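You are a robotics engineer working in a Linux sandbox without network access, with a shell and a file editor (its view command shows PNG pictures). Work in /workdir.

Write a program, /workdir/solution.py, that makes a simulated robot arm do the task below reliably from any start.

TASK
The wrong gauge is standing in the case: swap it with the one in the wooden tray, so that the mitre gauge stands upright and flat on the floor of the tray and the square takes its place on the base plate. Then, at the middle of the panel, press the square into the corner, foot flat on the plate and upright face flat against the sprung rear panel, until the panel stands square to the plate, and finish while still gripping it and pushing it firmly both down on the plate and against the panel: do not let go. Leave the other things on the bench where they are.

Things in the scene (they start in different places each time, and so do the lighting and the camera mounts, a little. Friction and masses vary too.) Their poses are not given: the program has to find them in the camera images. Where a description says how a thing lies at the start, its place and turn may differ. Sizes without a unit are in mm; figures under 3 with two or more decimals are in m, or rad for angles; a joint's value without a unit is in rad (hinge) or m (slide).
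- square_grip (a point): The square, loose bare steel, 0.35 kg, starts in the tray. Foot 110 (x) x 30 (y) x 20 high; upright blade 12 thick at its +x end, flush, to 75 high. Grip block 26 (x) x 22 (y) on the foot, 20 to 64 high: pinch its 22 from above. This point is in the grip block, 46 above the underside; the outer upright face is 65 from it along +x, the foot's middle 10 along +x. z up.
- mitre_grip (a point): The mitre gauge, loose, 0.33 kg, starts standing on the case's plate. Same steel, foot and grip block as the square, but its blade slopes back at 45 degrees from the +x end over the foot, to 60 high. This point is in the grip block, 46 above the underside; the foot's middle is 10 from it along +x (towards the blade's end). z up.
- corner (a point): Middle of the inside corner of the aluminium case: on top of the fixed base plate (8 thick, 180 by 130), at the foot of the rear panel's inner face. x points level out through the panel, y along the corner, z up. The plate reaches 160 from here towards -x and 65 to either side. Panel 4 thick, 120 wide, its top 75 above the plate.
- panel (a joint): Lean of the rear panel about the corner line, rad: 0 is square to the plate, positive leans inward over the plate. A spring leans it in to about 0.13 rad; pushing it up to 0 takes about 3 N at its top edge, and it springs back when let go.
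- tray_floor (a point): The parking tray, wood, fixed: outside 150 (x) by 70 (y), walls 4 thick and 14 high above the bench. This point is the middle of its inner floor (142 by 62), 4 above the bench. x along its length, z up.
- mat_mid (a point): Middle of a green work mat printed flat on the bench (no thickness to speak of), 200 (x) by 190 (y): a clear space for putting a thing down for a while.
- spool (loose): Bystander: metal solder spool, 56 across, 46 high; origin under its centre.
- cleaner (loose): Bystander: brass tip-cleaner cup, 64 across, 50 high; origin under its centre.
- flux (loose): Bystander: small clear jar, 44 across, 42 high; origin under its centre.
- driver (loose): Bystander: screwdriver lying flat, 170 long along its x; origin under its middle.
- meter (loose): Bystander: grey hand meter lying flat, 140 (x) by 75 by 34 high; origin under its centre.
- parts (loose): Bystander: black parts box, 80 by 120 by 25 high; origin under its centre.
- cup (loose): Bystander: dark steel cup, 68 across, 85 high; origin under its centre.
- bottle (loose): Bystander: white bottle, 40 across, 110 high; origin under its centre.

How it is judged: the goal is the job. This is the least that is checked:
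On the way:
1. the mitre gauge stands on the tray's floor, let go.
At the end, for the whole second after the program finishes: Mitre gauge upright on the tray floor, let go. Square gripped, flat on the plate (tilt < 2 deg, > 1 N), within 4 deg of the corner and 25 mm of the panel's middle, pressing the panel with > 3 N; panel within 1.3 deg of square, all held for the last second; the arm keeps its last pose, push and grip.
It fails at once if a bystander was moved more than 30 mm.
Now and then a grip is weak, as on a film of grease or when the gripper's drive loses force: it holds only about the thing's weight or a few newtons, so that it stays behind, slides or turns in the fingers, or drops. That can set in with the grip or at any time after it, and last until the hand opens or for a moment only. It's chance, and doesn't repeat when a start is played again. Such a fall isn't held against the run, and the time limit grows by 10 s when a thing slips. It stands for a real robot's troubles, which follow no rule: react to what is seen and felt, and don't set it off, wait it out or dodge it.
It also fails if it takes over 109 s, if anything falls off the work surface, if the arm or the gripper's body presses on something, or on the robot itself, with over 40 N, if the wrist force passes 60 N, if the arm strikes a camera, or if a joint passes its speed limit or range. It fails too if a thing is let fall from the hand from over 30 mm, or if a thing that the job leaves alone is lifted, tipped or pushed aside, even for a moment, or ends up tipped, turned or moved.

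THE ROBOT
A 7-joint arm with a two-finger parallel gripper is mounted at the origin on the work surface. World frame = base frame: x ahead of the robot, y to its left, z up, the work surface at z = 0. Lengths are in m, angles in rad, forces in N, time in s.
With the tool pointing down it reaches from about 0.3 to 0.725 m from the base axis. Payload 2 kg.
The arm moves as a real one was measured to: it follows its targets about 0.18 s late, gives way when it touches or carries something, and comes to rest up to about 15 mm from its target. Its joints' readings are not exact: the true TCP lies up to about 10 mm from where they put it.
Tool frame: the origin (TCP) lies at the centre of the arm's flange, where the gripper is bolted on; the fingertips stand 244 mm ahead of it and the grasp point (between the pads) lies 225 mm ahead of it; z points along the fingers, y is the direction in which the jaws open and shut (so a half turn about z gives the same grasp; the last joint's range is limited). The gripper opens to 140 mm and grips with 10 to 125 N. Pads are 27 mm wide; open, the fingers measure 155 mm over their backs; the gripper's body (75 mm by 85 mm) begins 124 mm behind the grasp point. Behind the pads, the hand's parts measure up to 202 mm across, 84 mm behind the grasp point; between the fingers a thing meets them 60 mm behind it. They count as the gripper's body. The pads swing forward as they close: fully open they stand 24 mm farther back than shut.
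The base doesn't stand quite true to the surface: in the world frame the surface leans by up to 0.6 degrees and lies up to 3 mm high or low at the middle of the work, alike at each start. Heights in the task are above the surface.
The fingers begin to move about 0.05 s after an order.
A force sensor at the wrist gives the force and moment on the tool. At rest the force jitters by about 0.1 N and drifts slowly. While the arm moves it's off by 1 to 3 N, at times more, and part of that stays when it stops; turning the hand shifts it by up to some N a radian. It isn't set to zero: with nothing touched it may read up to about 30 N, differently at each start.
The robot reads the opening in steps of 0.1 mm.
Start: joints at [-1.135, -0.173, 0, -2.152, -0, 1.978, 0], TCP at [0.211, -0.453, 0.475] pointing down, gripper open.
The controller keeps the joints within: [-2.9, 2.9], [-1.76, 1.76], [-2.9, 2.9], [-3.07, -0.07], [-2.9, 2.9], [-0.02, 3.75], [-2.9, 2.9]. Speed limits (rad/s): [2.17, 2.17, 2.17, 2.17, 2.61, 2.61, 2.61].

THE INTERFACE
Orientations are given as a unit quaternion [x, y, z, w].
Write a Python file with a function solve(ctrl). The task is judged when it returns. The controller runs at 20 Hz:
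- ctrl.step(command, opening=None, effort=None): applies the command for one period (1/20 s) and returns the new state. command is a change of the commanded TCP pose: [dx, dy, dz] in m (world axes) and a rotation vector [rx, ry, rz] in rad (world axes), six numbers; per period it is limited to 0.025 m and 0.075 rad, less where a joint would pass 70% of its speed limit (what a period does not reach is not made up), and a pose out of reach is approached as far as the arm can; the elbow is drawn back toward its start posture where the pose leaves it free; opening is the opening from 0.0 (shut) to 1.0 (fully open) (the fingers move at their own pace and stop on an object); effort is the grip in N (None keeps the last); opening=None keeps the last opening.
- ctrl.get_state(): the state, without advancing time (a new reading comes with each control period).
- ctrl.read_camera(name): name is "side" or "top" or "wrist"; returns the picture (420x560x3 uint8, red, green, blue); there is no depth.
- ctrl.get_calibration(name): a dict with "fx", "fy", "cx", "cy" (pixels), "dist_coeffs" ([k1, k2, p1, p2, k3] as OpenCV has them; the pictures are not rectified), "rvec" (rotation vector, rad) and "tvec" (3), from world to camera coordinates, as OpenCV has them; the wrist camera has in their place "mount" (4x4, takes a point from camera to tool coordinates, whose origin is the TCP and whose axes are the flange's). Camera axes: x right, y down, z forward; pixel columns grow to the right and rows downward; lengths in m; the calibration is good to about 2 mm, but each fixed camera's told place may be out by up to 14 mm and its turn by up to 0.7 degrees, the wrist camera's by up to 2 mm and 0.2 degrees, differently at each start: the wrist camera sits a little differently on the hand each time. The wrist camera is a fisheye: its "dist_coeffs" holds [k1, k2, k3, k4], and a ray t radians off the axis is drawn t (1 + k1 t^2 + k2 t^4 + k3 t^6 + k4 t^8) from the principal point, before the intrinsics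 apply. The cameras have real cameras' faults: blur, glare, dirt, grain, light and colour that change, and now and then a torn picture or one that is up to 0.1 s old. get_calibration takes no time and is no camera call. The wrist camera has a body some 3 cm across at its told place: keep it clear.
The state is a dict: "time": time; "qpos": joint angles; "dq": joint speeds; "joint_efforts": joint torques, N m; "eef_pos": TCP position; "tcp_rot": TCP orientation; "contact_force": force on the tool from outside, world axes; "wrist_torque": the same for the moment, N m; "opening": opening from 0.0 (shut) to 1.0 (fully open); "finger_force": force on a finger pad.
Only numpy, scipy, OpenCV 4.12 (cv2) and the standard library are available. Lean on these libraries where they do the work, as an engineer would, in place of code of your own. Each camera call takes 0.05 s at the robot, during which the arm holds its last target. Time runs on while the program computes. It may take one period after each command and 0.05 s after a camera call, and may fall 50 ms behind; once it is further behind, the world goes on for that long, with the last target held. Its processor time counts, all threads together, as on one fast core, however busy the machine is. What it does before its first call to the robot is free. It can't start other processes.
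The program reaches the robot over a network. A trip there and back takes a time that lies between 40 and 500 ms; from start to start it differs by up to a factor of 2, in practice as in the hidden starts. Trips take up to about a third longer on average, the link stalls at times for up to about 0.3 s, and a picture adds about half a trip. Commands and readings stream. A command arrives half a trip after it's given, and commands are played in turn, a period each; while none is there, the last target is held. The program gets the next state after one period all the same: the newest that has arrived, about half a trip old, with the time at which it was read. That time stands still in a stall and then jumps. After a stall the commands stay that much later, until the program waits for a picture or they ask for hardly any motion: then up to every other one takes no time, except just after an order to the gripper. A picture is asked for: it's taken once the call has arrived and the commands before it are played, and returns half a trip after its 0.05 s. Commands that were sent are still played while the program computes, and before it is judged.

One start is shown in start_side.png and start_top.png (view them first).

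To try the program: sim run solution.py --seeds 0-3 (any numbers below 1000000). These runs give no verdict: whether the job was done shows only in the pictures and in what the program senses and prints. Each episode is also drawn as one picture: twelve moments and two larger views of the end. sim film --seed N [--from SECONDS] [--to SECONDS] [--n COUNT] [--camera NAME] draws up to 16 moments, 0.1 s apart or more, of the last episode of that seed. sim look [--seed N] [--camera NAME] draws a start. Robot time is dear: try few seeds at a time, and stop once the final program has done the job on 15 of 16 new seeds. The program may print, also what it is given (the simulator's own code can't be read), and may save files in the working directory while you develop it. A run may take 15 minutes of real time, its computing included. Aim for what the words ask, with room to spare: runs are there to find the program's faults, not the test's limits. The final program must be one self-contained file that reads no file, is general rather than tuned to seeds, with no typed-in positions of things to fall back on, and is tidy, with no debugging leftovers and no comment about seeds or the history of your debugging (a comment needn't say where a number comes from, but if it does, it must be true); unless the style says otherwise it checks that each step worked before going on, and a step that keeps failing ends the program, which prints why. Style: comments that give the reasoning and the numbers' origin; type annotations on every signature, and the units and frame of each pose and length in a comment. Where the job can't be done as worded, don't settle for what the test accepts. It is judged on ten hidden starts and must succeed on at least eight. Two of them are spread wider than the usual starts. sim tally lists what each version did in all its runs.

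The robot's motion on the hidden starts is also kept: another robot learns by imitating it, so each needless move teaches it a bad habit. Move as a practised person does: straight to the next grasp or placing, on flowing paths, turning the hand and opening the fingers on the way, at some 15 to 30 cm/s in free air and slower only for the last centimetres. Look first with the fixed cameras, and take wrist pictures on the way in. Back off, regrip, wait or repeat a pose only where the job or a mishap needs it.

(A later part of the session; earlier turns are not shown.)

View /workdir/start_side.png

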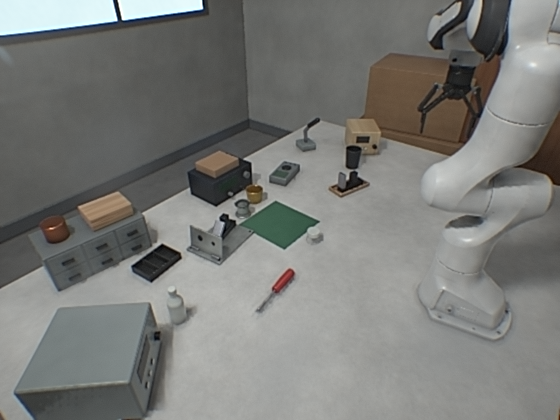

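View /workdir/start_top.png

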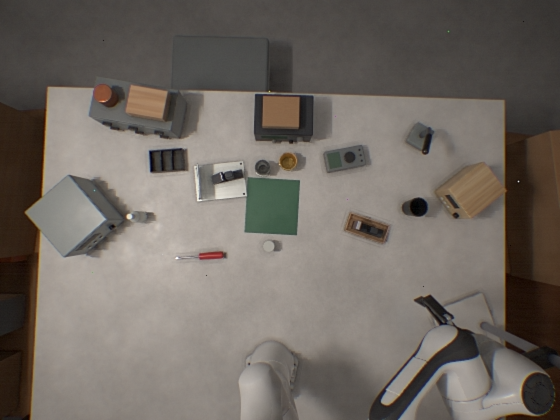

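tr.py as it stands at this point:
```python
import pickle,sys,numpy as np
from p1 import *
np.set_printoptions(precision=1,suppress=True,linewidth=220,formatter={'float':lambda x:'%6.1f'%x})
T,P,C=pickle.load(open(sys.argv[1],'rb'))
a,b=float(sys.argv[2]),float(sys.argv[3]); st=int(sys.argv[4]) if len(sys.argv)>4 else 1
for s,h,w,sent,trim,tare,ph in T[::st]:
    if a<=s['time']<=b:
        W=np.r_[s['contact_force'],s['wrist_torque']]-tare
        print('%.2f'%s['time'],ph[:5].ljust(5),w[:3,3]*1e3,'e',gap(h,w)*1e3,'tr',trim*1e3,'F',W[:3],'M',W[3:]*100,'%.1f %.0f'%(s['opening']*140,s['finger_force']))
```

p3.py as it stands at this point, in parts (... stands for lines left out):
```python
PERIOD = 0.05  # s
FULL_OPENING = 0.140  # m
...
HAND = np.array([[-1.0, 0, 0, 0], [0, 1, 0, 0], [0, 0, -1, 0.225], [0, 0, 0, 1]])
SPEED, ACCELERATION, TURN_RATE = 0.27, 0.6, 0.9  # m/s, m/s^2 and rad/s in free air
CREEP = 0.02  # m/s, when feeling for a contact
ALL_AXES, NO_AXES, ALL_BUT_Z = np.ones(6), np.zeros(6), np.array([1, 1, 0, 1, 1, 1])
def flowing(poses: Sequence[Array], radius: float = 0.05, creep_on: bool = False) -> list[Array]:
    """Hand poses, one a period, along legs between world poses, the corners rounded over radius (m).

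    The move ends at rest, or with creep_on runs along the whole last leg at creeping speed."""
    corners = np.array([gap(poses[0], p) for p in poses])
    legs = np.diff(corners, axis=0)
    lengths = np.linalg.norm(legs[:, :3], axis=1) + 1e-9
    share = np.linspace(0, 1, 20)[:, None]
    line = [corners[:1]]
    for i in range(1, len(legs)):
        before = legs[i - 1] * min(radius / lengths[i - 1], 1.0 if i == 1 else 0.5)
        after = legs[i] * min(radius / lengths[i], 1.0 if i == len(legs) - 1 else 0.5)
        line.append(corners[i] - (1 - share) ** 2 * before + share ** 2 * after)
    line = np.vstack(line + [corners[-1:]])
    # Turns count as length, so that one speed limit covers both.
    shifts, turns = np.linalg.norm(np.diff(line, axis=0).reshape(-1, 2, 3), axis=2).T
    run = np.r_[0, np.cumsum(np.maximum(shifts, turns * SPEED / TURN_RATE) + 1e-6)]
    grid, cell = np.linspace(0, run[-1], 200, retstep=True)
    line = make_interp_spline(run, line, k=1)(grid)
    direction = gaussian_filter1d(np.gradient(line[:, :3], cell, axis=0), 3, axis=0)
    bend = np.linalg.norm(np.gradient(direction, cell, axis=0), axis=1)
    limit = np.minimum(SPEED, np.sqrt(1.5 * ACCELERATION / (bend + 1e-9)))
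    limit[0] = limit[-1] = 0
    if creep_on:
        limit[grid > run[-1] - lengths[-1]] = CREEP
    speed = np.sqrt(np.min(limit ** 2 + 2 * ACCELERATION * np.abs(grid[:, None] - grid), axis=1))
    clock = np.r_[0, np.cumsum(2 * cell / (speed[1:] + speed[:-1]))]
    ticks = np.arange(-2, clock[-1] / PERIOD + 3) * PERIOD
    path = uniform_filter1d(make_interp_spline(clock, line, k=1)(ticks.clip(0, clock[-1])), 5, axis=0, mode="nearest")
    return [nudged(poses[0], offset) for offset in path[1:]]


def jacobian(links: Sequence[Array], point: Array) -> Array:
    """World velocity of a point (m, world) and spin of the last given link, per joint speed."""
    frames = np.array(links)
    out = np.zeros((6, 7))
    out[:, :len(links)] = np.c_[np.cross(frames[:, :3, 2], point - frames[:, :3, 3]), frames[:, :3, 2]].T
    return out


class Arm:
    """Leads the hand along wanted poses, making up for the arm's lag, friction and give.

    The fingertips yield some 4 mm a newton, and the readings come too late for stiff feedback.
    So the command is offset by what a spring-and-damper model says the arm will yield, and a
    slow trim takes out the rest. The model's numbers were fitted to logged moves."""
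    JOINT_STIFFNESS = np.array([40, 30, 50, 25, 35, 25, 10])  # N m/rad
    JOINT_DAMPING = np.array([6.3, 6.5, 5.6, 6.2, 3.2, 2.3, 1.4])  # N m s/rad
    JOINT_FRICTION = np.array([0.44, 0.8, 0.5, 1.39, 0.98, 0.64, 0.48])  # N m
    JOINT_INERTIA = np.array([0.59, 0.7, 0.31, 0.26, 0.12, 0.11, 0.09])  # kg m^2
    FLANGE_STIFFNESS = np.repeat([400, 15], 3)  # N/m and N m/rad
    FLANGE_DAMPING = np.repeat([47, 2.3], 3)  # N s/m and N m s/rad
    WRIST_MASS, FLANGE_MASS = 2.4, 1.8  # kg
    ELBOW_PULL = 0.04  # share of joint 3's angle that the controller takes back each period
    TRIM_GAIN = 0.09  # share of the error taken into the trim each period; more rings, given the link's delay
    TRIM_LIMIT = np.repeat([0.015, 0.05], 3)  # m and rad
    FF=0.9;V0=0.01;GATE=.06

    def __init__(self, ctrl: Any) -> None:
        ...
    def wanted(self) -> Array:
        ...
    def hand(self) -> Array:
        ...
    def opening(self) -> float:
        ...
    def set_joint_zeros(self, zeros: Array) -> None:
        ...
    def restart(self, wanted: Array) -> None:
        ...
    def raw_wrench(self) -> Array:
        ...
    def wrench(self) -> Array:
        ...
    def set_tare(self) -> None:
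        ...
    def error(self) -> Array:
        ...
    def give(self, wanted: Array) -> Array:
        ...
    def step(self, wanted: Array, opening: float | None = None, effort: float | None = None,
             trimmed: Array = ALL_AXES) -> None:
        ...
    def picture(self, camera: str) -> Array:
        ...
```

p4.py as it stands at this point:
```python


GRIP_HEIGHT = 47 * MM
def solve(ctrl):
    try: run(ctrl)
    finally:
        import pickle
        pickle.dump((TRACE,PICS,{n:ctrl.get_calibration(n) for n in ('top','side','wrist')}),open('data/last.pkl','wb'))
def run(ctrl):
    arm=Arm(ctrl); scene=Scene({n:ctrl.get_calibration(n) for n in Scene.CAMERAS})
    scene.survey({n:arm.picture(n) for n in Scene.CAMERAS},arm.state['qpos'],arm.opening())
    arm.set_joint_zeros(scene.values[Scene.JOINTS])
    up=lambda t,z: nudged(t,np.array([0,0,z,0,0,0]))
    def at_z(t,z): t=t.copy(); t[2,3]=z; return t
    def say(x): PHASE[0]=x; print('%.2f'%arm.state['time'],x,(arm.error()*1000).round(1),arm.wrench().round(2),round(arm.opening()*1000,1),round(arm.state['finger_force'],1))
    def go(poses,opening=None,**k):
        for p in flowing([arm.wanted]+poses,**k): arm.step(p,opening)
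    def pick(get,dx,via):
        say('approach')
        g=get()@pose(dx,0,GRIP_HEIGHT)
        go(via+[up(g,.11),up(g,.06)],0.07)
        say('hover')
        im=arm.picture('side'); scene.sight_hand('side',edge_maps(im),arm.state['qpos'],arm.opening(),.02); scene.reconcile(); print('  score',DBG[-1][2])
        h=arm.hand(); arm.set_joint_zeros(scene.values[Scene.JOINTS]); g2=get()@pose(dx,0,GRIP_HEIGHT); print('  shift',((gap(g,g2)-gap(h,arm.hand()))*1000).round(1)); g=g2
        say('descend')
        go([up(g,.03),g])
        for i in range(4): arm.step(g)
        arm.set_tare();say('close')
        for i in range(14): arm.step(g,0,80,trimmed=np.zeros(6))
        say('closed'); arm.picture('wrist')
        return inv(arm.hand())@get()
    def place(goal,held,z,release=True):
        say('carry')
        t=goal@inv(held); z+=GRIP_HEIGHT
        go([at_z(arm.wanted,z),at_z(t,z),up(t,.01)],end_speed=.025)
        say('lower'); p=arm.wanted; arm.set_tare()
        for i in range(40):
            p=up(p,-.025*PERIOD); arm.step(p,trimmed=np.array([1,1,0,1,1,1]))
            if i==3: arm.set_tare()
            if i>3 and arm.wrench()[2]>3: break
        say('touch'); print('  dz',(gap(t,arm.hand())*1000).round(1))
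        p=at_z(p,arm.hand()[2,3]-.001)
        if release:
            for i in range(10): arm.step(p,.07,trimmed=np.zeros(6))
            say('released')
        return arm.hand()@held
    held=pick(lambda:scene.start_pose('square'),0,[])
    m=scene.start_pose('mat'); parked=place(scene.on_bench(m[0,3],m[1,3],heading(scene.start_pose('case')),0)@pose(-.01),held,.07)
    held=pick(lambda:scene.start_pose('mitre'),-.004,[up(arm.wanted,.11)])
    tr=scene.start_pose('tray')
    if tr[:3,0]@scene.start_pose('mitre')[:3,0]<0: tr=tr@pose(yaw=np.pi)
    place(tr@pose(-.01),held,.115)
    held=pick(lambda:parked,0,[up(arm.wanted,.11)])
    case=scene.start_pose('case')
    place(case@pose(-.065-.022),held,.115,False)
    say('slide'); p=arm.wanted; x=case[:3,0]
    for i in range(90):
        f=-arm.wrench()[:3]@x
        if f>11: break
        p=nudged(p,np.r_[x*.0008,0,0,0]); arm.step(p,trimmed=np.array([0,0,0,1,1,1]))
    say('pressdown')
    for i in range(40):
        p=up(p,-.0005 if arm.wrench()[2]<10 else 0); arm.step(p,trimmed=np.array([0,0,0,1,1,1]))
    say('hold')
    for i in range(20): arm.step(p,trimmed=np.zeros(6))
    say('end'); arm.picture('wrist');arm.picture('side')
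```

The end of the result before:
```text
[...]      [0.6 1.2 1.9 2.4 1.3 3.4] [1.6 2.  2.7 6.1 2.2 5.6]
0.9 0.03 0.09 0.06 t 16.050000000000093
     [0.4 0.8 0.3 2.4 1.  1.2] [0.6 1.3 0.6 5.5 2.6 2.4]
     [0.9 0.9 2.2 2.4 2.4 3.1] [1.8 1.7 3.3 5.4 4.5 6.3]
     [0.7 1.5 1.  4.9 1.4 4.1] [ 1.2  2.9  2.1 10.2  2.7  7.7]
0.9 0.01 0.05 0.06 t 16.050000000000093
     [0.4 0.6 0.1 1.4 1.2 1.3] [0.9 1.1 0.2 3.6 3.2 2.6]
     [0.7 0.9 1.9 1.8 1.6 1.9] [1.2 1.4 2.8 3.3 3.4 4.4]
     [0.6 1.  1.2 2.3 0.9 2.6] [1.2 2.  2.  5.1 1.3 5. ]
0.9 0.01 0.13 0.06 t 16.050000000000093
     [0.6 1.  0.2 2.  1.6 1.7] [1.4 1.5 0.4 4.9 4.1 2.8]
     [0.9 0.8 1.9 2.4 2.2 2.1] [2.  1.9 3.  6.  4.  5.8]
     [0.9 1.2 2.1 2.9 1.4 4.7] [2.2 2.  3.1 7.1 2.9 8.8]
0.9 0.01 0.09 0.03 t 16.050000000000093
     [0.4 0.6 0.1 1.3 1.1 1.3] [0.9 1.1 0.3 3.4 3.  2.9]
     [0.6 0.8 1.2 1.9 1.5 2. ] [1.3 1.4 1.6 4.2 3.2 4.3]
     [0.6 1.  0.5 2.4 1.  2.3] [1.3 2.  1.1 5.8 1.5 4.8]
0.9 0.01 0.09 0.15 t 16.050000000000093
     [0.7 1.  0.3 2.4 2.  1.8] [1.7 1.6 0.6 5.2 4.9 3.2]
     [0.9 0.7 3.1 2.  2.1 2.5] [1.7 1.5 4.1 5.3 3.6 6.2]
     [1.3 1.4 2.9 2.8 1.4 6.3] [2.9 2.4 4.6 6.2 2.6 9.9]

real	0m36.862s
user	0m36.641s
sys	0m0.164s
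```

```bash
cd /workdir; python - <<'E'
s=open('p3.py').read()
s=s.replace("    FF=0.9;V0=0.01;GATE=.06\n","").replace("self.FF *","0.95 *").replace("self.V0","0.01").replace("self.GATE","0.03").replace("TRIM_GAIN = 0.09","TRIM_GAIN = 0.08")
s=s.replace('''        limit[grid > run[-1] - lengths[-1]] = CREEP
''','''        # Ease into the creep, so that meeting something a little early is still gentle.
        limit = np.minimum(limit, CREEP + 4 * (run[-1] - lengths[-1] - grid).clip(min=0))
''')
open('p3.py','w').write(s)
E
cat > p4.py <<'E'


# -------------------------------------------------------------------------------- job
WEIGHT = {"square": 3.4, "mitre": 3.2}  # N
BALANCE = {"square": 16 * MM, "mitre": 14 * MM}  # centre of mass ahead of the grip point, from the shapes
# Grasp point in the gauge's frame. The mitre's wider blade ends 4 mm from the block, so its grasp keeps back.
GRASP = {"square": pose(0, 0, 47 * MM), "mitre": pose(-7 * MM, 0, 47 * MM)}
OPEN = 70 * MM  # 20 mm of room on each side of a blade
GRIP = 80.0  # N
PINCHED = (17 * MM, 23 * MM)  # opening as read on the 22 mm block; the fingers flex by up to 3 mm
HOVER = 60 * MM  # above the grasp: the fingertips are then 12 mm over the tallest blade
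TRAVEL = 0.14  # m, grasp point over the bench with an empty hand: the tips clear the panel by 38 mm
PUSH, PRESS = 10.0, 12.0  # N, on the panel and down on the plate


class Mishap(Exception):
    """A step went wrong in a way that another try may mend."""


def raised(t: Array, height: float) -> Array:
    """A world pose moved up by height (m)."""
    return nudged(t, np.array([0, 0, height, 0, 0, 0]))


def at_height(t: Array, z: float) -> Array:
    """A world pose moved to world z (m)."""
    return raised(t, z - t[2, 3])


def distance_to_segment(points: Array, a: Array, b: Array) -> Array:
    """Distance of points from the segment ab, all in the same units and frame."""
    share = np.clip((points - a) @ (b - a) / ((b - a) @ (b - a) + 1e-12), 0, 1)
    return np.linalg.norm(points - a - share[..., None] * (b - a), axis=-1)


class Job:
    """Square to the mat, mitre to the tray, square into the corner."""

    def __init__(self, ctrl: Any) -> None:
        self.scene = Scene({name: ctrl.get_calibration(name) for name in Scene.CAMERAS})
        self.arm = Arm(ctrl)
        self.moved: dict[str, Array] = {}  # world poses of the gauges that have left their first place
        self.held = np.eye(4)  # the gripped gauge in the hand frame

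    def say(self, x):
        arm=self.arm; PHASE[0]=x; print('%.2f'%arm.state['time'],x,(arm.error()*1000).round(1),arm.wrench().round(2),round(arm.opening()*1000,1),round(arm.state['finger_force'],1))

    def where(self, name: str) -> Array:
        """World pose of a thing."""
        return self.moved[name] if name in self.moved else self.scene.start_pose(name)

    def parking_place(self) -> Array:
        """World pose for the square on the mat: on clear green, and aside from the mitre's way if there is room."""
        plan, mat, yaw = self.scene.plan, self.where("mat"), heading(self.where("case"))
        red, green, blue = cv2.split(cv2.GaussianBlur(plan.image.astype(np.float32), (0, 0), 1.0))
        greenness = (green - (red + blue) / 2) / (green + 25)
        inside = (np.abs((plan.places - mat[:2, 3]) @ mat[:2, :2]) < (0.1, 0.095)).all(axis=2)
        clear = inside & (greenness > 0.3 * np.median(greenness[inside]))
        room = cv2.distanceTransform(clear.astype(np.uint8), cv2.DIST_L2, 5) * plan.CELL
        cells = np.round(0.045 * np.array([np.cos(yaw), np.sin(yaw)]) / plan.CELL).astype(int)
        ends = np.minimum(*(np.roll(room, sign * cells, axis=(1, 0)) for sign in (1, -1)))
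        aside = distance_to_segment(plan.places, self.where("mitre")[:2, 3], self.where("tray")[:2, 3])
        # The open fingers need 60 mm about the middle and the foot 30 mm about its ends; the rest is a bonus.
        merit = (np.minimum(room - 0.06, ends - 0.03).clip(max=0) + 0.1 * aside.clip(max=0.08)
                 - 0.02 * np.linalg.norm(plan.places - mat[:2, 3], axis=2))
        x, y = plan.places[inside][np.argmax(merit[inside])]
        return self.scene.on_bench(x, y, yaw, 0.0) @ pose(-10 * MM)

    def check_grip(self) -> None:
        """Raise a Mishap if the gauge has left the fingers."""
        if self.arm.opening() < PINCHED[0] - 4 * MM:
            raise Mishap("the gauge slipped out")

    def pick(self, name: str) -> None:
        """Go to a gauge and grip it, with one look from the side on the way in."""
        arm, scene = self.arm, self.scene
        self.say('approach')
        grasp = self.where(name) @ GRASP[name]
        way = [at_height(grasp, TRAVEL), raised(grasp, HOVER)]
        if arm.wanted[2, 3] < TRAVEL:
            way.insert(0, at_height(arm.wanted, TRAVEL))
        for wanted in flowing([arm.wanted] + way):
            arm.step(wanted, OPEN)
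        self.say('hover')
        maps = edge_maps(arm.picture("side"))
        if scene.sight_hand("side", maps, arm.state["qpos"], arm.opening(), 0.02):
            scene.reconcile()
            arm.set_joint_zeros(scene.values[Scene.JOINTS])
        print('   hand', round(DBG[-1][2],2), (gap(arm.wanted,raised(self.where(name) @ GRASP[name], HOVER))*1000).round(1))
        grasp = self.where(name) @ GRASP[name]
        for wanted in flowing([arm.wanted, raised(grasp, HOVER / 2), grasp]):
            arm.step(wanted)
        self.say('close')
        for _ in range(24):
            arm.step(grasp, 0.0, GRIP, NO_AXES)
            if arm.state["finger_force"] > 0.8 * GRIP:
                break
        arm.step(grasp, trimmed=NO_AXES)
        self.say('closed')
        if WRIST: arm.picture('wrist')
        # The pads centre the gauge and square it to themselves; they leave its pitch and its place along them.
        self.held = twist(gap(np.eye(4), inv(arm.hand()) @ self.where(name)) * (1, 0, 1, 0, 1, 0))

    def carry_height(self, name: str, start: Array, goal: Array) -> float:
        """Height (m) for a gauge's underside between two world poses: low, so that a fall does little harm."""
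        height = 0.068  # over the spool, the cleaner and the other low things that may stand near the way
        other = "mitre" if name == "square" else "square"
        panel = apply(self.where("case"), np.linspace((0, -0.06, 0), (0, 0.06, 0), 5))
        gauge = apply(self.where(other), np.linspace((-0.03, 0, 0), (0.05, 0, 0), 4))
        for points, clear in ((panel, 0.112), (gauge, 0.1)):
            for along in (-0.03, 0.05):
                a, b = (apply(t, np.array([along, 0, 0]))[:2] for t in (start, goal))
                if distance_to_segment(points[:, :2], a, b).min() < (0.035 if points is panel else 0.055):
                    height = max(height, clear)
        return height

    def set_down(self, name: str, goal: Array) -> float:
        """Carry the held gauge to a world pose and lower it until it stands. Returns how much too high (m) it does."""
        arm = self.arm
        self.say('carry')
        start, target = arm.wanted, goal @ inv(self.held)
        z = self.carry_height(name, start @ self.held, goal) - self.held[2, 3]
        top = at_height(start, z)
        case = self.where("case")
        if np.linalg.norm(start[:2, 3] - case[:2, 3]) < 0.12 and apply(inv(case), start[:3, 3])[0] < 0:
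            top[:3, 3] -= 12 * MM * case[:3, 0]  # out from under the leaning panel
        weight = np.array([0, 0, -WEIGHT[name]])
        heights, forces = deque(maxlen=4), []
        for count, wanted in enumerate(flowing([start, top, at_height(target, z), raised(target, 0.01), raised(target, -0.025)], creep_on=True)):
            arm.load = min(1.0, count / 4) * np.r_[weight, np.cross(wanted[:3, :3] @ (self.held[:3, 3] + (BALANCE[name], 0, 0)), weight)]
            lowering = np.linalg.norm(wanted[:2, 3] - target[:2, 3]) < 2 * MM and wanted[2, 3] < min(arm.wanted[2, 3], target[2, 3] + 0.04)
            time = arm.state["time"]
            arm.step(wanted, trimmed=ALL_BUT_Z if lowering else ALL_AXES)
            self.check_grip()
            if lowering and arm.state["time"] > time:
                PHASE[0]='lower'
                heights.append((arm.state["time"], arm.hand()[2, 3]))
                sinking = (heights[0][1] - heights[-1][1]) / (heights[-1][0] - heights[0][0] + 1e-9)
                if len(heights) == 4 and sinking < 0.25 * CREEP and arm.error()[2] < -6 * MM:
                    break
                if len(heights) == 4 and 0.7 * CREEP < sinking:
                    forces.append(arm.wrenches[0])
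        else:
            raise Mishap("nothing was met under the gauge")
        arm.tare = np.median(forces[-5:], axis=0) if forces else arm.raw_wrench()
        self.say('touch'); print('   z',round(z,3),(gap(target,arm.hand())*1000).round(1))
        arm.restart(at_height(arm.wanted, arm.hand()[2, 3]))
        self.moved[name] = arm.hand() @ self.held
        return arm.hand()[2, 3] - target[2, 3]

    def release(self, name: str) -> None:
        """Open the fingers about a gauge that stands."""
        arm = self.arm
        arm.load = np.zeros(6)
        for _ in range(24):
            arm.step(arm.wanted, OPEN, trimmed=NO_AXES)
            if arm.opening() > 35 * MM:
                break
        else:
            raise Failure("the fingers do not open")
        self.say('released')
        stands = self.moved[name]
        self.moved[name] = at_height(self.scene.on_bench(*stands[:2, 3], heading(stands), 0.0), stands[2, 3])

    def press(self) -> None:
        """Slide the standing square into the corner, and lean on it there."""
        arm, case = self.arm, self.where("case")
        out, up = case[:3, 0], case[:3, 2]
        carried = arm.load.copy()
        start = arm.wanted
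        way = -apply(inv(case), (start @ self.held @ pose(65 * MM))[:3, 3])[0]

        def reaction(push: float, press: float) -> Array:
            """Wrench at the grasp point (world) when the square pushes and presses (N) and lies flat."""
            spring = min(push, 3.0)
            parts = (((0.065, 0, 0.075), -spring * out), ((0.065, 0, 0.002), (spring - push) * out), ((0.01, 0, 0), press * up))
            return sum(np.r_[force, np.cross(start[:3, :3] @ apply(self.held, np.array(at)), force)] for at, force in parts)

        self.say('slide')
        extra = np.zeros(2)
        for count in range(76):
            t = count * PERIOD
            ramp = lambda a, b: float(np.interp(t, (a, b), (0, 1)))
            slid = (1 - np.cos(np.pi * ramp(0, 0.9))) / 2
            goal = np.array([3 * ramp(0.4, 0.8) + (PUSH - 3) * ramp(0.8, 1.3), 1.5 + (PRESS + 3.4 - 1.5) * ramp(1.8, 2.4)])
            arm.load = carried + reaction(*(goal + extra))
            arm.step(nudged(start, np.r_[out * way * slid, 0, 0, 0]), trimmed=np.array([0, 0, 0, 1, 1, 1]))
            self.check_grip()
            w = arm.wrench(); G = arm.hand() @ self.held; loc = inv(case) @ G @ pose(0.065)
            m = w[3:] + np.cross((arm.hand() @ inv(HAND))[:3, 3] - apply(G, np.array([0.01, 0, 0])), w[:3])
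            if count % 4 == 3: print('    %.1f'%t, goal.round(1), (gap(np.eye(4), loc) * 1000).round(1), (w[:3] @ case[:3, :3]).round(1), (m @ case[:3, :3]).round(2))
        self.say('end')

    def run(self) -> None:
        """Do the whole job."""
        arm, scene = self.arm, self.scene
        scene.survey({name: arm.picture(name) for name in Scene.CAMERAS}, arm.state["qpos"], arm.opening())
        arm.set_joint_zeros(scene.values[Scene.JOINTS])
        park = self.parking_place()
        self.pick("square"); self.set_down("square", park); self.release("square")
        self.pick("mitre")
        tray = self.where("tray")
        if tray[:3, 0] @ self.where("mitre")[:3, 0] < 0:
            tray = tray @ pose(yaw=np.pi)
        self.set_down("mitre", tray @ pose(-10 * MM)); self.release("mitre")
        self.pick("square"); self.set_down("square", self.where("case") @ pose(-90 * MM))
        self.press()

WRIST=True
def solve(ctrl: Any) -> None:
    np.set_printoptions(suppress=True,linewidth=200)
    try:
        Job(ctrl).run()
    except (Failure, Mishap) as why:
        print("stopped:", why)
    import pickle,time
    pickle.dump((TRACE,PICS,{n:ctrl.get_calibration(n) for n in ('top','side','wrist')}),open('data/last.pkl','wb'))
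E
cat p1.py p2.py p3.py p4.py > dev.py; sim run dev.py --seeds 10; cp data/last.pkl data/r10b.pkl
```

```text
seed 10: ran (31.57 s, 0.89 s of it while the program computed)
  peaks (forces smoothed over 0.04 s; joint_speed as a share of its limit): {'wrist_N': 18.77, 'joint_speed': 0.37}
  printed:
    0.60 approach [ 0. -0. -0.  0. -0.  0.] [ 3.72 19.3  11.25 -0.27  0.46 -0.71] 140.0 0.0
    3.30 hover [  5.1  -0.7 -16.7  -1.5  -0.5  -8.3] [ 4.16 20.19 10.9  -0.14  0.24 -0.67] 70.0 0.0
       hand 0.91 [ 1.3 -1.4  2.4 -2.2 -2.4 -2.4]
    4.63 close [  3.   -0.7 -15.8   1.6  -6.4  -0.4] [ 3.39 18.6  11.13 -0.19  0.39 -0.67] 70.0 0.0
    5.24 closed [ 1.  -0.8  1.6  1.9 -1.6 -0.3] [ 2.96 19.73 10.87  0.01  0.54 -0.66] 19.7 78.4
    5.78 carry [ 1.2 -0.8  1.6  3.4 -3.   3.2] [ 2.96 19.73 10.87  0.01  0.54 -0.66] 19.7 78.4
    9.22 touch [ 1.1  2.3 -9.   2.5 -0.4 -2. ] [-2.16 -0.93  7.27  0.06  0.89  0.08] 19.7 78.7
       z 0.113 [-1.1 -2.3  0.  -2.5  0.4  2. ]
    9.61 released [ 0.6  1.6  0.4  5.1  1.1 -4.8] [ 0.62  0.34  3.96  0.1  -0.03 -0.02] 40.0 0.0
    9.61 approach [ 0.6  1.6  0.4  5.1  1.1 -4.8] [ 0.62  0.34  3.96  0.1  -0.03 -0.02] 40.0 0.0
    11.39 hover [  3.    3.9 -15.   -4.2  -1.2  -9. ] [ 1.21  1.46  5.44  0.24 -0.19  0.08] 70.0 0.0
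       hand 0.73 [ 2.6  0.7  1.   1.  -2.5 -2.6]
    12.88 close [  2.3   1.  -16.8   2.4  -3.4   1.9] [ 1.05 -0.11  4.17  0.09 -0.07  0.09] 70.0 0.0
    13.55 closed [1.3 1.1 2.5 0.7 0.3 2.9] [ 0.32  0.18  2.6   0.1  -0.01  0.08] 19.5 79.4
    13.97 carry [1.4 1.1 2.5 3.9 1.  2.6] [ 0.32  0.18  2.6   0.1  -0.01  0.08] 19.5 79.9
    17.96 touch [ -3.3  -3.  -10.   -4.    6.2   0.8] [-1.97  1.19  7.35  0.59  0.78  0.08] 19.5 79.9
       z 0.112 [ 3.3  3.   1.2  4.  -6.2 -0.8]
    18.37 released [-3.  -2.5  0.7 -6.6  7.6  1.1] [-0.24  0.19  3.95  0.12  0.05 -0.01] 41.9 0.0
    18.37 approach [-3.  -2.5  0.7 -6.6  7.6  1.1] [-0.24  0.19  3.95  0.12  0.05 -0.01] 41.9 0.0
    20.81 hover [  2.8   5.7 -16.    4.1  -7.4 -16. ] [ 0.41  0.8   3.37  0.41 -0.15  0.13] 70.0 0.0
       hand 1.14 [-0.   0.  -0.   0.   0.1  0.1]
    22.21 close [  3.7   1.8 -15.1   2.   -5.6   1. ] [ 0.12 -0.22  3.62  0.24 -0.18  0.15] 70.0 0.0
    22.74 closed [ 1.8  0.9  0.9  0.9 -1.5 -0.7] [-2.79 -0.08  5.87  0.37  0.88  0.16] 19.6 79.0
    23.13 carry [ 2.   1.1  1.1  2.7 -2.  -1.4] [-2.79 -0.08  5.87  0.37  0.88  0.16] 19.6 79.8
    26.05 touch [ 0.   1.4 -8.6  2.3  2.6  2.3] [-1.35 -0.21  4.48  0.03  0.55  0.02] 19.6 79.5
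       z 0.114 [-0.  -1.4 -0.6 -2.3 -2.6 -2.3]
    26.05 slide [0.  1.4 0.  2.3 2.6 2.3] [-1.35 -0.21  4.48  0.03  0.55  0.02] 19.6 79.5
        0.2 [0.  1.5] [-26.6  -0.5  -1.   -4.    4.1  -1.3] [-1.3  2.2  8.5] [ 0.33 -0.15 -0.02]
        0.4 [0.  1.5] [-26.6  -0.6  -0.9  -4.9   5.4  -1.8] [-1.3  2.1  7.4] [ 0.26 -0.17  0.03]
        0.6 [1.1 1.5] [-26.4  -0.5  -0.7  -4.    8.5  -2.1] [-0.8 -0.1  2.5] [ 0.14 -0.1   0.02]
        0.8 [2.6 1.5] [-25.5  -0.7  -0.7  -1.   14.5   0.3] [-1.7 -0.1  3. ] [ 0.11 -0.08  0.  ]
        1.0 [5.1 1.5] [-15.5  -1.4  -0.7  -2.5  14.4   4.2] [-1.8 -0.2  2.4] [ 0.05 -0.19  0.  ]
        1.2 [7.9 1.5] [-5.4 -1.2 -0.7 -3.3  8.7  4.9] [-1.7 -0.6  2.5] [ 0.1   0.11 -0.03]
        1.4 [10.   1.5] [-1.2 -1.  -0.6 -1.   2.   0.9] [-4.6 -0.1  2.6] [-0.02  0.2  -0.06]
        1.6 [10.   1.5] [-0.9 -0.9 -0.5  0.1  0.2 -1.3] [-7.9 -0.1  3.2] [-0.02  0.36  0.05]
        1.8 [10.   1.5] [-0.7 -1.  -0.3  1.2 -1.8 -3.9] [-10.   -0.    4.2] [0.01 0.68 0.16]
        2.0 [10.  5.] [-0.6 -1.  -0.3  1.5 -2.4 -4.4] [-9.8 -0.1  3.9] [0.03 0.7  0.18]
        2.1 [10.   9.6] [-0.6 -1.  -0.2  2.3 -3.8 -4.6] [-9.6  0.   3.3] [-0.06  0.7   0.18]
        2.4 [10.  14.2] [-0.7 -1.  -0.3  2.2 -3.6 -4.4] [-9.7  0.   3.7] [-0.02  0.69  0.18]
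        2.6 [10.  15.4] [-0.8 -0.9 -0.5  2.1 -2.9 -4. ] [-10.1   0.6   6.8] [0.05 0.69 0.16]
        2.8 [10.  15.4] [-0.9 -0.8 -0.7  2.2 -2.3 -3.8] [-10.3   1.2  11.3] [0.09 0.72 0.15]
        3.0 [10.  15.4] [-1.  -0.7 -0.9  1.8 -1.1 -3.4] [-10.4   1.4  15.6] [0.16 0.7  0.12]
        3.2 [10.  15.4] [-1.  -0.7 -0.9  1.6 -0.7 -3.3] [-10.7   1.5  16.8] [0.23 0.66 0.11]
        3.4 [10.  15.4] [-1.1 -0.7 -1.1  1.1  0.4 -3. ] [-11.1   2.2  18.6] [0.26 0.61 0.09]
        3.6 [10.  15.4] [-1.1 -0.7 -1.1  0.9  0.9 -2.8] [-11.2   2.4  19.1] [0.27 0.59 0.09]
        3.8 [10.  15.4] [-1.1 -0.7 -1.1  0.7  1.3 -2.6] [-11.2   2.5  18.9] [0.28 0.56 0.07]
    29.84 end [-0.3  1.2  0.4  1.1 -1.   2.6] [ -4.71 -10.45  18.95  -3.15   1.63   0.09] 19.6 81.2
seed 10 drawn, picture: /workdir/pics/film_38_10.png
1 run
```

View /workdir/pics/film_38_10.png

```bash
cd /workdir; python tr.py data/r10b.pkl 12.6 18.5 1 | cut -c1-6,12-70,120-
```

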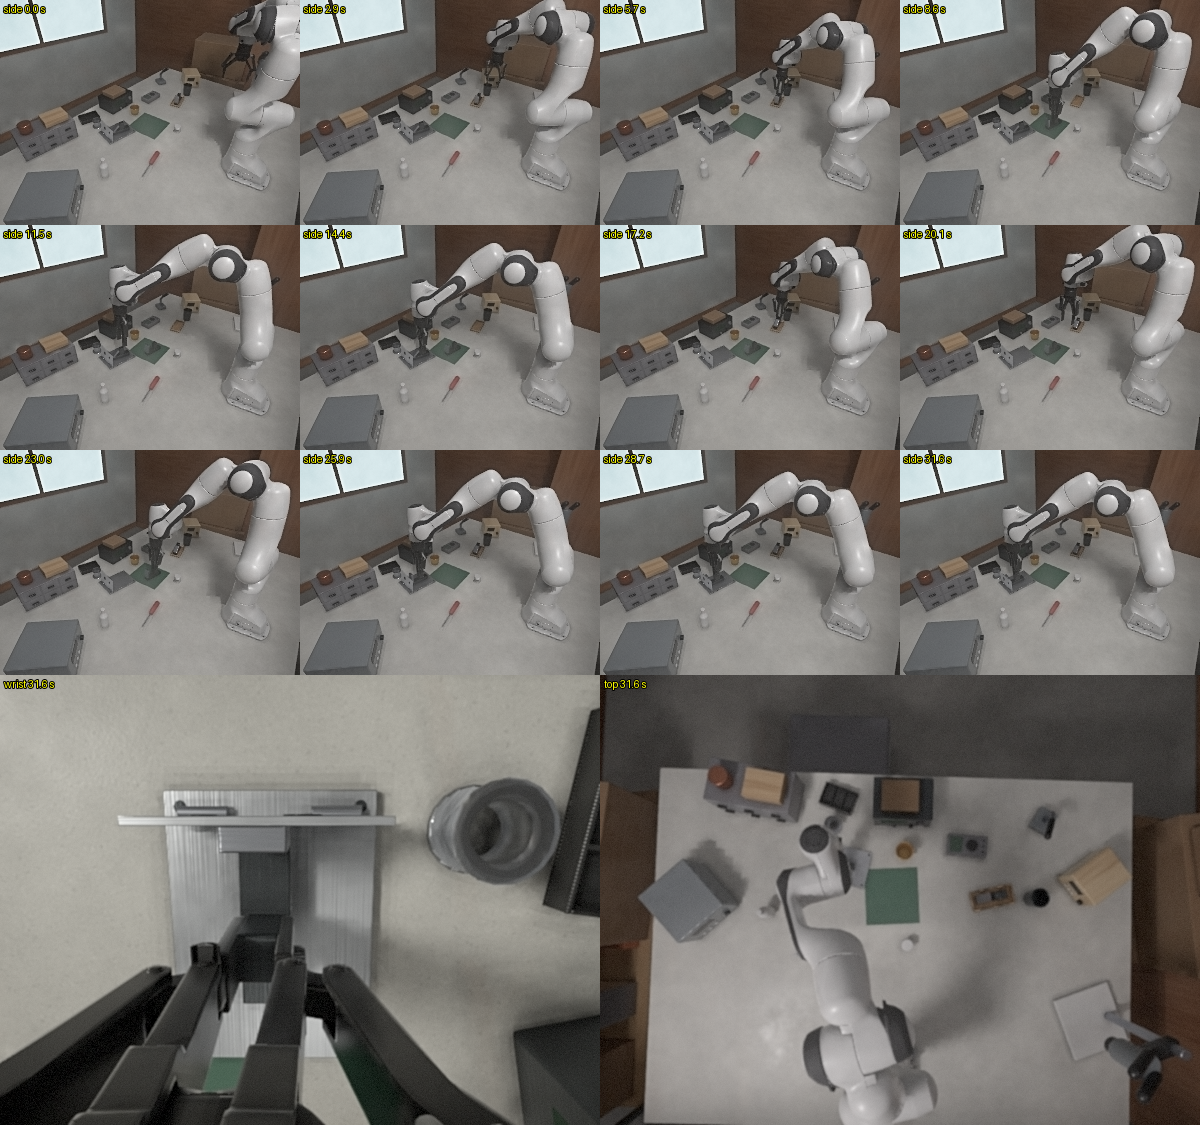

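```text
12.65  [ 623.8  159.2   61.9] e [   0.9   -0.1  -41.5   -0.7   -0    0.7] F [   1.1    0.0    4.8] M [   7.3   -6.4    7.8] 70.0 0
12.71  [ 623.8  159.2   58.8] e [   1.5    0.2  -37.8    0.2   -1    0.8] F [   0.8    0.0    5.3] M [   8.7   -4.5    9.1] 70.0 0
12.76  [ 623.9  159.2   56.9] e [   1.8    0.5  -33.1    1.1   -2    0.9] F [   0.7    0.1    5.3] M [   9.3   -5.2    8.6] 70.0 0
12.80  [ 623.9  159.2   55.9] e [   1.9    0.7  -28.3    1.7   -2    0.9] F [   1.5    0.5    4.7] M [   8.9   -6.9    8.1] 70.0 0
12.84  [ 623.9  159.2   55.5] e [   2.1    0.8  -22.7    2.1   -3    1.0] F [   0.8   -0.2    4.1] M [   9.1   -7.2    8.8] 70.0 0
12.88  [ 623.9  159.2   55.5] e [   2.3    1.0  -16.8    2.4   -3    1.1] F [   1.3   -0.0    4.3] M [   9.1   -7.5    9.2] 70.0 0
12.95  [ 623.9  159.2   55.5] e [   2.6    1.0   -8.4    2.6   -3    1.1] F [   1.2    0.0    4.1] M [   9.8   -7.1    8.5] 70.0 0
12.96  [ 623.9  159.2   55.5] e [   2.6    1.0   -7.5    2.5   -3    1.1] F [   1.1    0.0    4.3] M [   9.4   -7.7    8.8] 70.0 0
12.96  [ 623.9  159.2   55.5] e [   2.6    1.0   -7.5    2.5   -3    1.1] F [   1.1    0.0    4.3] M [   9.4   -7.7    8.8] 70.0 0
13.11  [ 623.9  159.2   55.5] e [   2.8    0.4    2.4    0.8   -3    1.1] F [   0.4    0.2    3.7] M [  10.2   -5.3    9.1] 70.0 0
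13.13  [ 623.9  159.2   55.5] e [   2.7    0.4    2.8    0.5   -3    1.1] F [   0.2    0.5    3.7] M [  10.7   -4.7    8.3] 70.0 0
13.18  [ 623.9  159.2   55.5] e [   2.4    0.3    3.1    0.2   -2    1.1] F [   0.6    0.3    4.2] M [  10.3   -9.7    9.4] 70.0 0
13.22  [ 623.9  159.2   55.5] e [   2.3    0.2    3.1    0.1   -1    1.1] F [   0.5    0.1    5.3] M [  12.1  -10.7    9.1] 70.0 0
13.30  [ 623.9  159.2   55.5] e [   2.2    0.2    3.0    0.1   -1    1.1] F [   0.5    0.1    4.9] M [   9.4   -7.7    9.0] 60.1 0
13.36  [ 623.9  159.2   55.5] e [   2.3    0.2    3.1    0.1   -1    1.1] F [   0.5    0.1    4.2] M [  10.1   -6.5    8.6] 45.6 0
13.41  [ 623.9  159.2   55.5] e [   2.2    0.3    3.1    0.1   -1    1.1] F [   0.6    0.1    4.7] M [   9.2   -7.0    8.5] 33.1 0
13.45  [ 623.9  159.2   55.5] e [   2.0    0.4    3.0    0.3   -1    1.1] F [   8.5   -3.2    6.0] M [-127.4 -221.6   31.9] 22.7 2
13.50  [ 623.9  159.2   55.5] e [   1.3    0.9    2.3    0.3    0    1.1] F [   0.6    0.4    2.3] M [  18.2   -8.0    6.6] 19.5 79
13.55  [ 623.9  159.2   55.5] e [   1.3    1.1    2.5    0.7    0    1.1] F [   0.0   -0.1    2.9] M [   0.9    6.8    9.6] 19.5 79
14.06  [ 623.8  159.1   55.8] e [   1.4    1.1    2.8    4.3    1    1.3] F [  -1.4   -0.6    6.9] M [   2.0   53.2   13.9] 19.5 80
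14.11  [ 623.8  159.0   56.4] e [   1.3    1.0    3.4    4.4    1    1.5] F [  -1.4   -0.4    7.0] M [   3.4   52.8   14.3] 19.5 80
14.16  [ 623.8  158.7   57.7] e [   1.3    0.7    4.8    4.4    1    1.7] F [  -1.5   -0.7    7.0] M [   3.3   53.7   14.7] 19.5 80
14.21  [ 623.7  158.2   60.1] e [   1.2    0.2    7.1    4.4    1    2.0] F [  -1.3   -0.5    7.0] M [   4.0   53.2   14.4] 19.5 80
14.26  [ 623.5  157.3   63.7] e [   1.0   -0.7   10.8    4.4    1    2.2] F [  -1.5   -0.4    7.1] M [   4.2   53.7   15.5] 19.5 80
14.31  [ 623.2  155.9   68.6] e [   0.8   -2.1   15.6    4.5    1    2.3] F [  -0.3    0.3    5.4] M [  24.9   15.7   13.1] 19.5 80
14.35  [ 622.8  153.6   74.8] e [   0.4   -4.4   21.8    4.7    1    2.5] F [   0.4    0.3    3.8] M [  26.0  -10.3    9.0] 19.5 80
14.40  [ 622.2  150.1   82.0] e [  -0.2   -8.0   28.8    4.6    1    2.6] F [   1.2    0.7    1.6] M [  23.6  -37.9    6.0] 19.5 79
14.44  [ 621.3  145.1   89.5] e [  -0.8  -13.0   35.9    4.5    0    2.7] F [   0.9    0.6    0.2] M [   9.9  -15.7    8.1] 19.5 79
14.51  [ 620.2  138.4   96.5] e [  -0.7  -18.8   41.8    5.4   -3    2.8] F [   0.3    0.5   -0.8] M [   6.2   -3.8    8.6] 19.5 79
14.56  [ 618.9  129.9  102.6] e [  -1.4  -26.3   45.6    5.7   -5    2.9] F [   0.1    1.0   -1.1] M [   6.4   -2.2    8.2] 19.5 79
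14.61  [ 617.3  119.8  107.1] e [  -2.6  -35.1   46.4    5.5   -6    3.0] F [   0.6    0.9   -1.9] M [   9.7   -6.0    8.8] 19.5 79
14.66  [ 615.6  108.3  110.0] e [  -4.2  -44.7   43.8    5.2   -5    3.1] F [   0.4    1.0   -1.5] M [  14.0   -5.9    8.2] 19.5 79
14.71  [ 613.7   95.9  111.6] e [  -6.0  -54.3   38.4    5.2   -5    3.1] F [   0.3    1.5   -1.3] M [  15.8   -5.2    7.8] 19.5 79
14.76  [ 611.7   82.9  112.3] e [  -8.1  -63.5   30.9    5.0   -4    3.2] F [   0.9    1.4   -0.5] M [  21.7   -6.4    7.1] 19.5 79
14.80  [ 609.7   69.6  112.5] e [ -10.2  -72.6   23.9    4.6   -3    3.2] F [   0.2    1.3   -1.1] M [  21.0   -7.1    6.9] 19.5 79
14.86  [ 607.7   56.2  112.5] e [ -12.0  -78.2   14.4    3.9   -1    3.3] F [   1.5    2.2    1.1] M [  27.3  -10.9    5.7] 19.5 79
14.91  [ 605.7   42.8  112.5] e [ -13.4  -83.0    7.6    3.4   -0    3.3] F [   1.2    2.1    0.7] M [  28.3  -10.1    5.5] 19.5 79
14.95  [ 603.7   29.5  112.5] e [ -14.6  -87.8    3.3    3.0    0    3.4] F [   1.3    2.2    1.8] M [  23.9   -8.8    4.5] 19.5 79
15.01  [ 601.7   16.1  112.5] e [ -15.2  -87.4   -0.3    2.4    1    3.4] F [   0.6    1.0    1.5] M [  15.6    3.1    4.9] 19.5 79
15.06  [ 599.7    2.8  112.5] e [ -15.8  -87.8   -1.6    1.6    1    3.4] F [   1.0    1.3    2.7] M [  10.9   -3.1    3.3] 19.5 79
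15.11  [ 597.7  -10.6  112.5] e [ -16.1  -87.3   -1.5    1.2    1    3.4] F [   1.6    0.3    0.6] M [   3.8   -3.1    3.3] 19.5 79
15.16  [ 595.7  -23.9  112.5] e [ -16.2  -86.5   -0.6    1.3    0    3.4] F [   1.4    0.3    0.5] M [  -3.2   -0.9    1.3] 19.5 79
15.21  [ 593.8  -37.3  112.5] e [ -16.2  -85.6    0.5    1.4   -0    3.5] F [  -0.0    0.9    0.3] M [  -6.1    0.3    1.2] 19.5 79
15.25  [ 591.8  -50.6  112.5] e [ -16.4  -87.2    1.5    1.5   -1    3.5] F [  -0.7    1.1   -0.3] M [  -7.5    0.0    0.7] 19.5 79
15.29  [ 589.8  -64.0  112.5] e [ -16.8  -89.1    2.4    1.5   -2    3.5] F [  -0.2    0.9   -1.1] M [  -7.3    2.2   -0.8] 19.5 79
15.34  [ 587.8  -77.3  112.5] e [ -16.8  -88.8    3.2    1.3   -2    3.6] F [  -0.2   -0.0    0.2] M [  -7.7    3.2   -0.8] 19.5 79
15.41  [ 585.8  -90.7  112.5] e [ -16.2  -84.4    3.8    0.9   -3    3.6] F [   0.6    1.2    1.4] M [  -7.0    3.0   -2.1] 19.5 79
15.43  [ 583.8 -104.0  112.5] e [ -17.6  -93.4    3.9    0.7   -2    3.7] F [   1.0    0.9    1.3] M [  -6.9    2.2   -1.9] 19.5 79
15.47  [ 581.8 -117.4  112.5] e [ -17.7  -93.6    4.1    0.3   -2    3.7] F [   0.2    0.6   -0.0] M [  -5.7    3.2   -3.2] 19.5 79
15.54  [ 579.8 -130.7  112.5] e [ -17.2  -89.6    4.0   -0.2   -2    3.7] F [   1.2    0.5   -0.8] M [  -4.9    4.4   -2.6] 19.5 79
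15.62  [ 577.8 -144.1  112.5] e [ -16.4  -83.3    3.8   -0.7   -1    3.8] F [   0.2   -0.6    1.2] M [  -5.9    4.6   -4.8] 19.5 79
15.66  [ 575.8 -157.4  112.5] e [ -16.8  -85.7    3.6   -1.0   -1    3.8] F [   0.1    0.5    0.7] M [  -6.3    5.1   -5.6] 19.5 79
15.71  [ 573.8 -170.8  112.5] e [ -16.8  -85.9    3.5   -1.4   -1    3.8] F [  -0.8   -0.4    1.7] M [  -6.4    9.2   -5.6] 19.5 79
15.75  [ 571.8 -184.1  112.5] e [ -17.1  -88.3    3.4   -1.6   -1    3.9] F [   1.0   -0.7    1.4] M [ -10.1  -10.1   -7.9] 19.5 79
15.80  [ 569.8 -197.5  112.5] e [ -16.9  -88.5    3.4   -1.7   -1    3.9] F [   1.3   -0.3   -0.4] M [  -9.9    2.9   -7.5] 19.5 79
15.86  [ 567.8 -210.8  112.5] e [ -16.2  -86.5    3.0   -1.3   -1    3.9] F [   1.9    0.2   -0.3] M [ -10.4    5.7   -7.8] 19.5 79
15.91  [ 565.8 -224.2  112.5] e [ -16.0  -86.7    2.4   -1.0   -1    3.9] F [   0.9   -0.5    0.6] M [  -9.3    9.6   -9.1] 19.5 79
15.97  [ 563.8 -237.5  112.5] e [ -15.2  -84.8    1.6   -1.1   -2    4.0] F [   0.2    0.1    1.4] M [  -9.0   11.1   -9.3] 19.5 79
16.01  [ 561.8 -250.9  112.5] e [ -15.4  -87.4    1.1   -1.3   -2    4.0] F [   0.9   -0.3    1.7] M [  -9.8   11.7  -10.1] 19.5 79
16.06  [ 559.8 -264.2  112.5] e [ -15.3  -87.7    0.6   -1.7   -3    4.0] F [   0.6    0.2    1.4] M [  -9.2   12.0  -10.4] 19.5 79
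16.12  [ 557.8 -277.6  112.5] e [ -15.1  -85.7    0.1   -2.2   -3    4.1] F [   1.1   -0.8    0.5] M [ -10.3   11.3  -10.9] 19.5 79
16.16  [ 555.8 -290.9  112.4] e [ -15.5  -88.1   -0.1   -2.5   -2    4.1] F [   2.0   -0.6    0.6] M [ -11.1   12.0  -11.7] 19.5 79
16.21  [ 553.8 -304.1  112.2] e [ -15.6  -88.1   -0.5   -2.8   -2    4.1] F [   2.1   -0.2    0.8] M [ -12.3   12.2  -12.6] 19.5 79
16.21  [ 551.9 -316.7  111.6] e [ -17.5 -100.7   -1.1   -2.9   -2    4.1] F [   2.1   -0.2    0.8] M [ -12.3   12.2  -12.6] 19.5 79
16.26  [ 550.2 -328.4  110.3] e [ -17.5  -99.2   -2.5   -3.2   -2    4.1] F [   1.0   -0.2    0.9] M [ -12.8   11.9  -12.9] 19.5 79
16.35  [ 548.6 -338.7  107.9] e [ -15.7  -85.2   -4.7   -3.7   -1    4.1] F [   0.3   -0.6    0.8] M [ -13.5   15.2  -13.4] 19.5 79
16.37  [ 547.4 -347.2  104.4] e [ -16.3  -89.2   -8.2   -3.8   -1    4.2] F [   0.4   -0.1    0.9] M [ -13.5   15.4  -14.1] 19.5 79
16.42  [ 546.4 -353.5   99.6] e [ -15.5  -82.3  -12.9   -4.0   -1    4.2] F [   0.2    0.1    0.1] M [ -15.3   14.7  -14.9] 19.5 79
16.50  [ 545.8 -357.7   94.1] e [ -13.1  -64.4  -18.3   -4.3   -1    4.2] F [   1.0   -0.4    0.5] M [ -18.4   15.5  -16.1] 19.5 79
16.55  [ 545.4 -360.2   88.3] e [ -11.7  -53.8  -23.8   -4.4   -0    4.3] F [   0.9    0.2    1.7] M [ -22.9   16.8  -15.2] 19.5 79
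16.60  [ 545.2 -361.3   82.7] e [ -10.2  -42.4  -28.7   -4.3   -0    4.3] F [   0.2   -0.2    1.7] M [ -29.8   17.3  -15.5] 19.5 79
16.64  [ 545.2 -361.6   77.8] e [  -8.7  -32.9  -32.5   -4.3    0    4.4] F [   0.2   -1.0    2.3] M [ -35.5   18.7  -15.6] 19.5 79
16.69  [ 545.2 -361.6   73.7] e [  -7.2  -22.5  -34.3   -4.2    1    4.4] F [   0.1   -1.6    3.1] M [ -46.5   26.3  -16.7] 19.5 79
16.76  [ 545.2 -361.6   70.4] e [  -5.5  -11.5  -32.7   -4.2    3    4.4] F [   0.3   -1.7    2.1] M [ -49.8   23.0  -16.3] 19.5 79
16.81  [ 545.2 -361.6   67.7] e [  -4.5   -5.7  -30.3   -3.8    4    4.5] F [   0.5   -0.9    1.5] M [ -48.9   23.5  -16.8] 19.5 79
16.86  [ 545.2 -361.6   65.5] e [  -3.5   -2.0  -26.5   -3.5    4    4.5] F [  -0.5   -1.3    0.7] M [ -40.3   33.8  -16.4] 19.5 79
16.89  [ 545.2 -361.6   63.7] e [  -3.0   -0.6  -24.3   -3.5    3    4.6] F [  -0.4   -1.6    0.2] M [ -38.4   30.3  -16.5] 19.5 79
16.93  [ 545.2 -361.6   62.1] e [  -2.7    0.2  -22.0   -3.5    2    4.7] F [   0.7   -1.5    0.7] M [ -40.2   23.9  -15.7] 19.5 79
16.96  [ 545.2 -361.6   60.8] e [  -2.6    0.4  -19.5   -3.4    1    4.9] F [   0.4   -2.0   -0.2] M [ -34.1   20.3  -16.7] 19.5 79
17.05  [ 545.2 -361.6   59.7] e [  -2.3   -0.9  -11.8   -3.6    0    5.0] F [   0.2    0.9   -0.7] M [ -14.8   18.2  -16.6] 19.5 79
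17.12  [ 545.2 -361.6   58.6] e [  -2.1   -1.9   -8.2   -3.7   -0    5.1] F [   0.1    0.3   -0.3] M [ -12.8   19.2  -14.5] 19.5 79
17.16  [ 545.2 -361.6   57.6] e [  -2.0   -2.2   -7.0   -3.5   -0    5.2] F [  -0.2    0.4    0.3] M [ -14.2   19.7  -15.6] 19.5 79
17.21  [ 545.2 -361.6   56.6] e [  -1.9   -2.3   -6.0   -3.1    0    5.3] F [   0.3    0.8    0.2] M [ -16.8   19.8  -16.0] 19.5 79
17.26  [ 545.2 -361.6   55.6] e [  -1.8   -2.3   -5.5   -2.6    0    5.3] F [   0.1   -0.1    0.1] M [ -17.6   20.1  -15.9] 19.5 79
17.29  [ 545.2 -361.6   54.6] e [  -1.9   -2.4   -5.7   -2.3    0    5.4] F [  -0.1   -0.0    0.2] M [ -17.3   20.0  -15.7] 19.5 79
17.34  [ 545.2 -361.6   53.6] e [  -2.0   -2.4   -5.8   -1.9    1    5.5] F [   0.0   -0.4    0.2] M [ -17.8   20.2  -15.5] 19.5 79
17.38  [ 545.2 -361.6   52.6] e [  -2.1   -2.5   -6.1   -1.6    1    5.5] F [   0.4   -0.4    0.8] M [ -18.2   20.9  -15.3] 19.5 79
17.46  [ 545.2 -361.6   51.6] e [  -2.4   -2.7   -6.1   -1.3    2    5.5] F [   0.6   -0.4    0.3] M [ -16.6   19.4  -15.5] 19.5 79
17.51  [ 545.2 -361.6   50.6] e [  -2.7   -2.9   -6.3   -1.1    2    5.5] F [   0.6    0.1    0.2] M [ -17.2   18.8  -15.4] 19.5 79
17.56  [ 545.2 -361.6   49.6] e [  -2.9   -3.1   -6.6   -1.1    3    5.4] F [   0.6    0.2    0.1] M [ -16.0   18.9  -15.3] 19.5 79
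17.62  [ 545.2 -361.6   48.6] e [  -3.1   -3.2   -6.5   -1.2    3    5.3] F [   0.3   -0.3    0.1] M [ -15.6   18.5  -16.8] 19.5 79
17.64  [ 545.2 -361.6   47.6] e [  -3.2   -3.3   -7.0   -1.4    3    5.3] F [   0.2    0.0    0.5] M [ -15.1   19.3  -16.3] 19.5 79
17.68  [ 545.2 -361.6   46.6] e [  -3.3   -3.3   -7.2   -1.6    4    5.2] F [  -0.1   -0.2    0.5] M [ -15.4   19.8  -15.7] 19.5 79
17.73  [ 545.2 -361.6   45.6] e [  -3.3   -3.3   -7.2   -2.0    4    5.1] F [   0.3   -0.4    0.5] M [ -15.6   19.8  -16.0] 19.5 79
17.78  [ 545.2 -361.6   44.6] e [  -3.3   -3.1   -7.1   -2.3    4    5.1] F [   0.0   -0.5    5.8] M [ -27.2   30.8  -13.2] 19.5 80
17.86  [ 545.2 -361.6   43.6] e [  -3.4   -3.0   -8.1   -2.8    5    5.1] F [  -0.9    1.2    5.7] M [  36.6   74.9  -11.3] 19.5 80
17.91  [ 545.2 -361.6   42.6] e [  -3.3   -3.0   -9.0   -3.4    5    5.2] F [  -1.2    1.1    7.2] M [  40.1   92.1   -8.1] 19.5 80
17.96  [ 545.2 -361.6   41.6] e [  -3.3   -3.0  -10.0   -4.0    6    5.2] F [  -1.6    1.4    8.0] M [  46.8  102.6   -7.0] 19.5 80
18.01  [ 545.2 -361.6   51.6] e [  -3.3   -3.0    0.0   -4.5    6    5.2] F [  -2.3    1.7    8.3] M [  67.3   89.6    7.9] 19.5 80
18.06  [ 545.2 -361.6   51.6] e [  -3.3   -3.0    0.0   -5.0    6    5.2] F [  -2.3    1.9    8.8] M [  73.9   93.4    8.2] 19.5 80
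18.09  [ 545.2 -361.6   51.6] e [  -3.3   -3.0    0.0   -5.3    7    5.2] F [  -2.5    1.9    9.3] M [  76.4   94.5    6.9] 19.5 80
18.14  [ 545.2 -361.6   51.6] e [  -3.3   -3.0    0.1   -5.6    7    5.2] F [  -2.9    2.2    9.9] M [  81.1   97.6    7.0] 19.5 80
18.22  [ 545.2 -361.6   51.6] e [  -3.2   -3.0    0.1   -6.1    7    5.2] F [  -2.5    2.4   10.5] M [  88.1   99.3    5.8] 19.5 80
18.26  [ 545.2 -361.6   51.6] e [  -3.2   -3.0    0.1   -6.3    7    5.2] F [  -2.8    2.4   11.0] M [  91.7  101.1    4.4] 19.5 80
18.29  [ 545.2 -361.6   51.6] e [  -3.3   -2.9    0.3   -6.2    7    5.2] F [   0.1    0.0    4.3] M [  13.8   -4.4   -3.9] 23.6 0
18.32  [ 545.2 -361.6   51.6] e [  -3.2   -2.8    0.6   -6.5    7    5.2] F [  -0.0    0.1    3.5] M [   9.5    1.9   -1.0] 31.5 0
18.37  [ 545.2 -361.6   51.6] e [  -3.0   -2.5    0.7   -6.6    7    5.2] F [  -0.4    0.2    4.4] M [  15.3    7.6   -0.7] 41.9 0
18.41  [ 545.2 -361.6   51.9] e [  -2.6   -2.0    1.0   -6.0    7    5.3] F [  -0.4    0.4    4.3] M [  12.0    6.9   -1.2] 52.3 0
```

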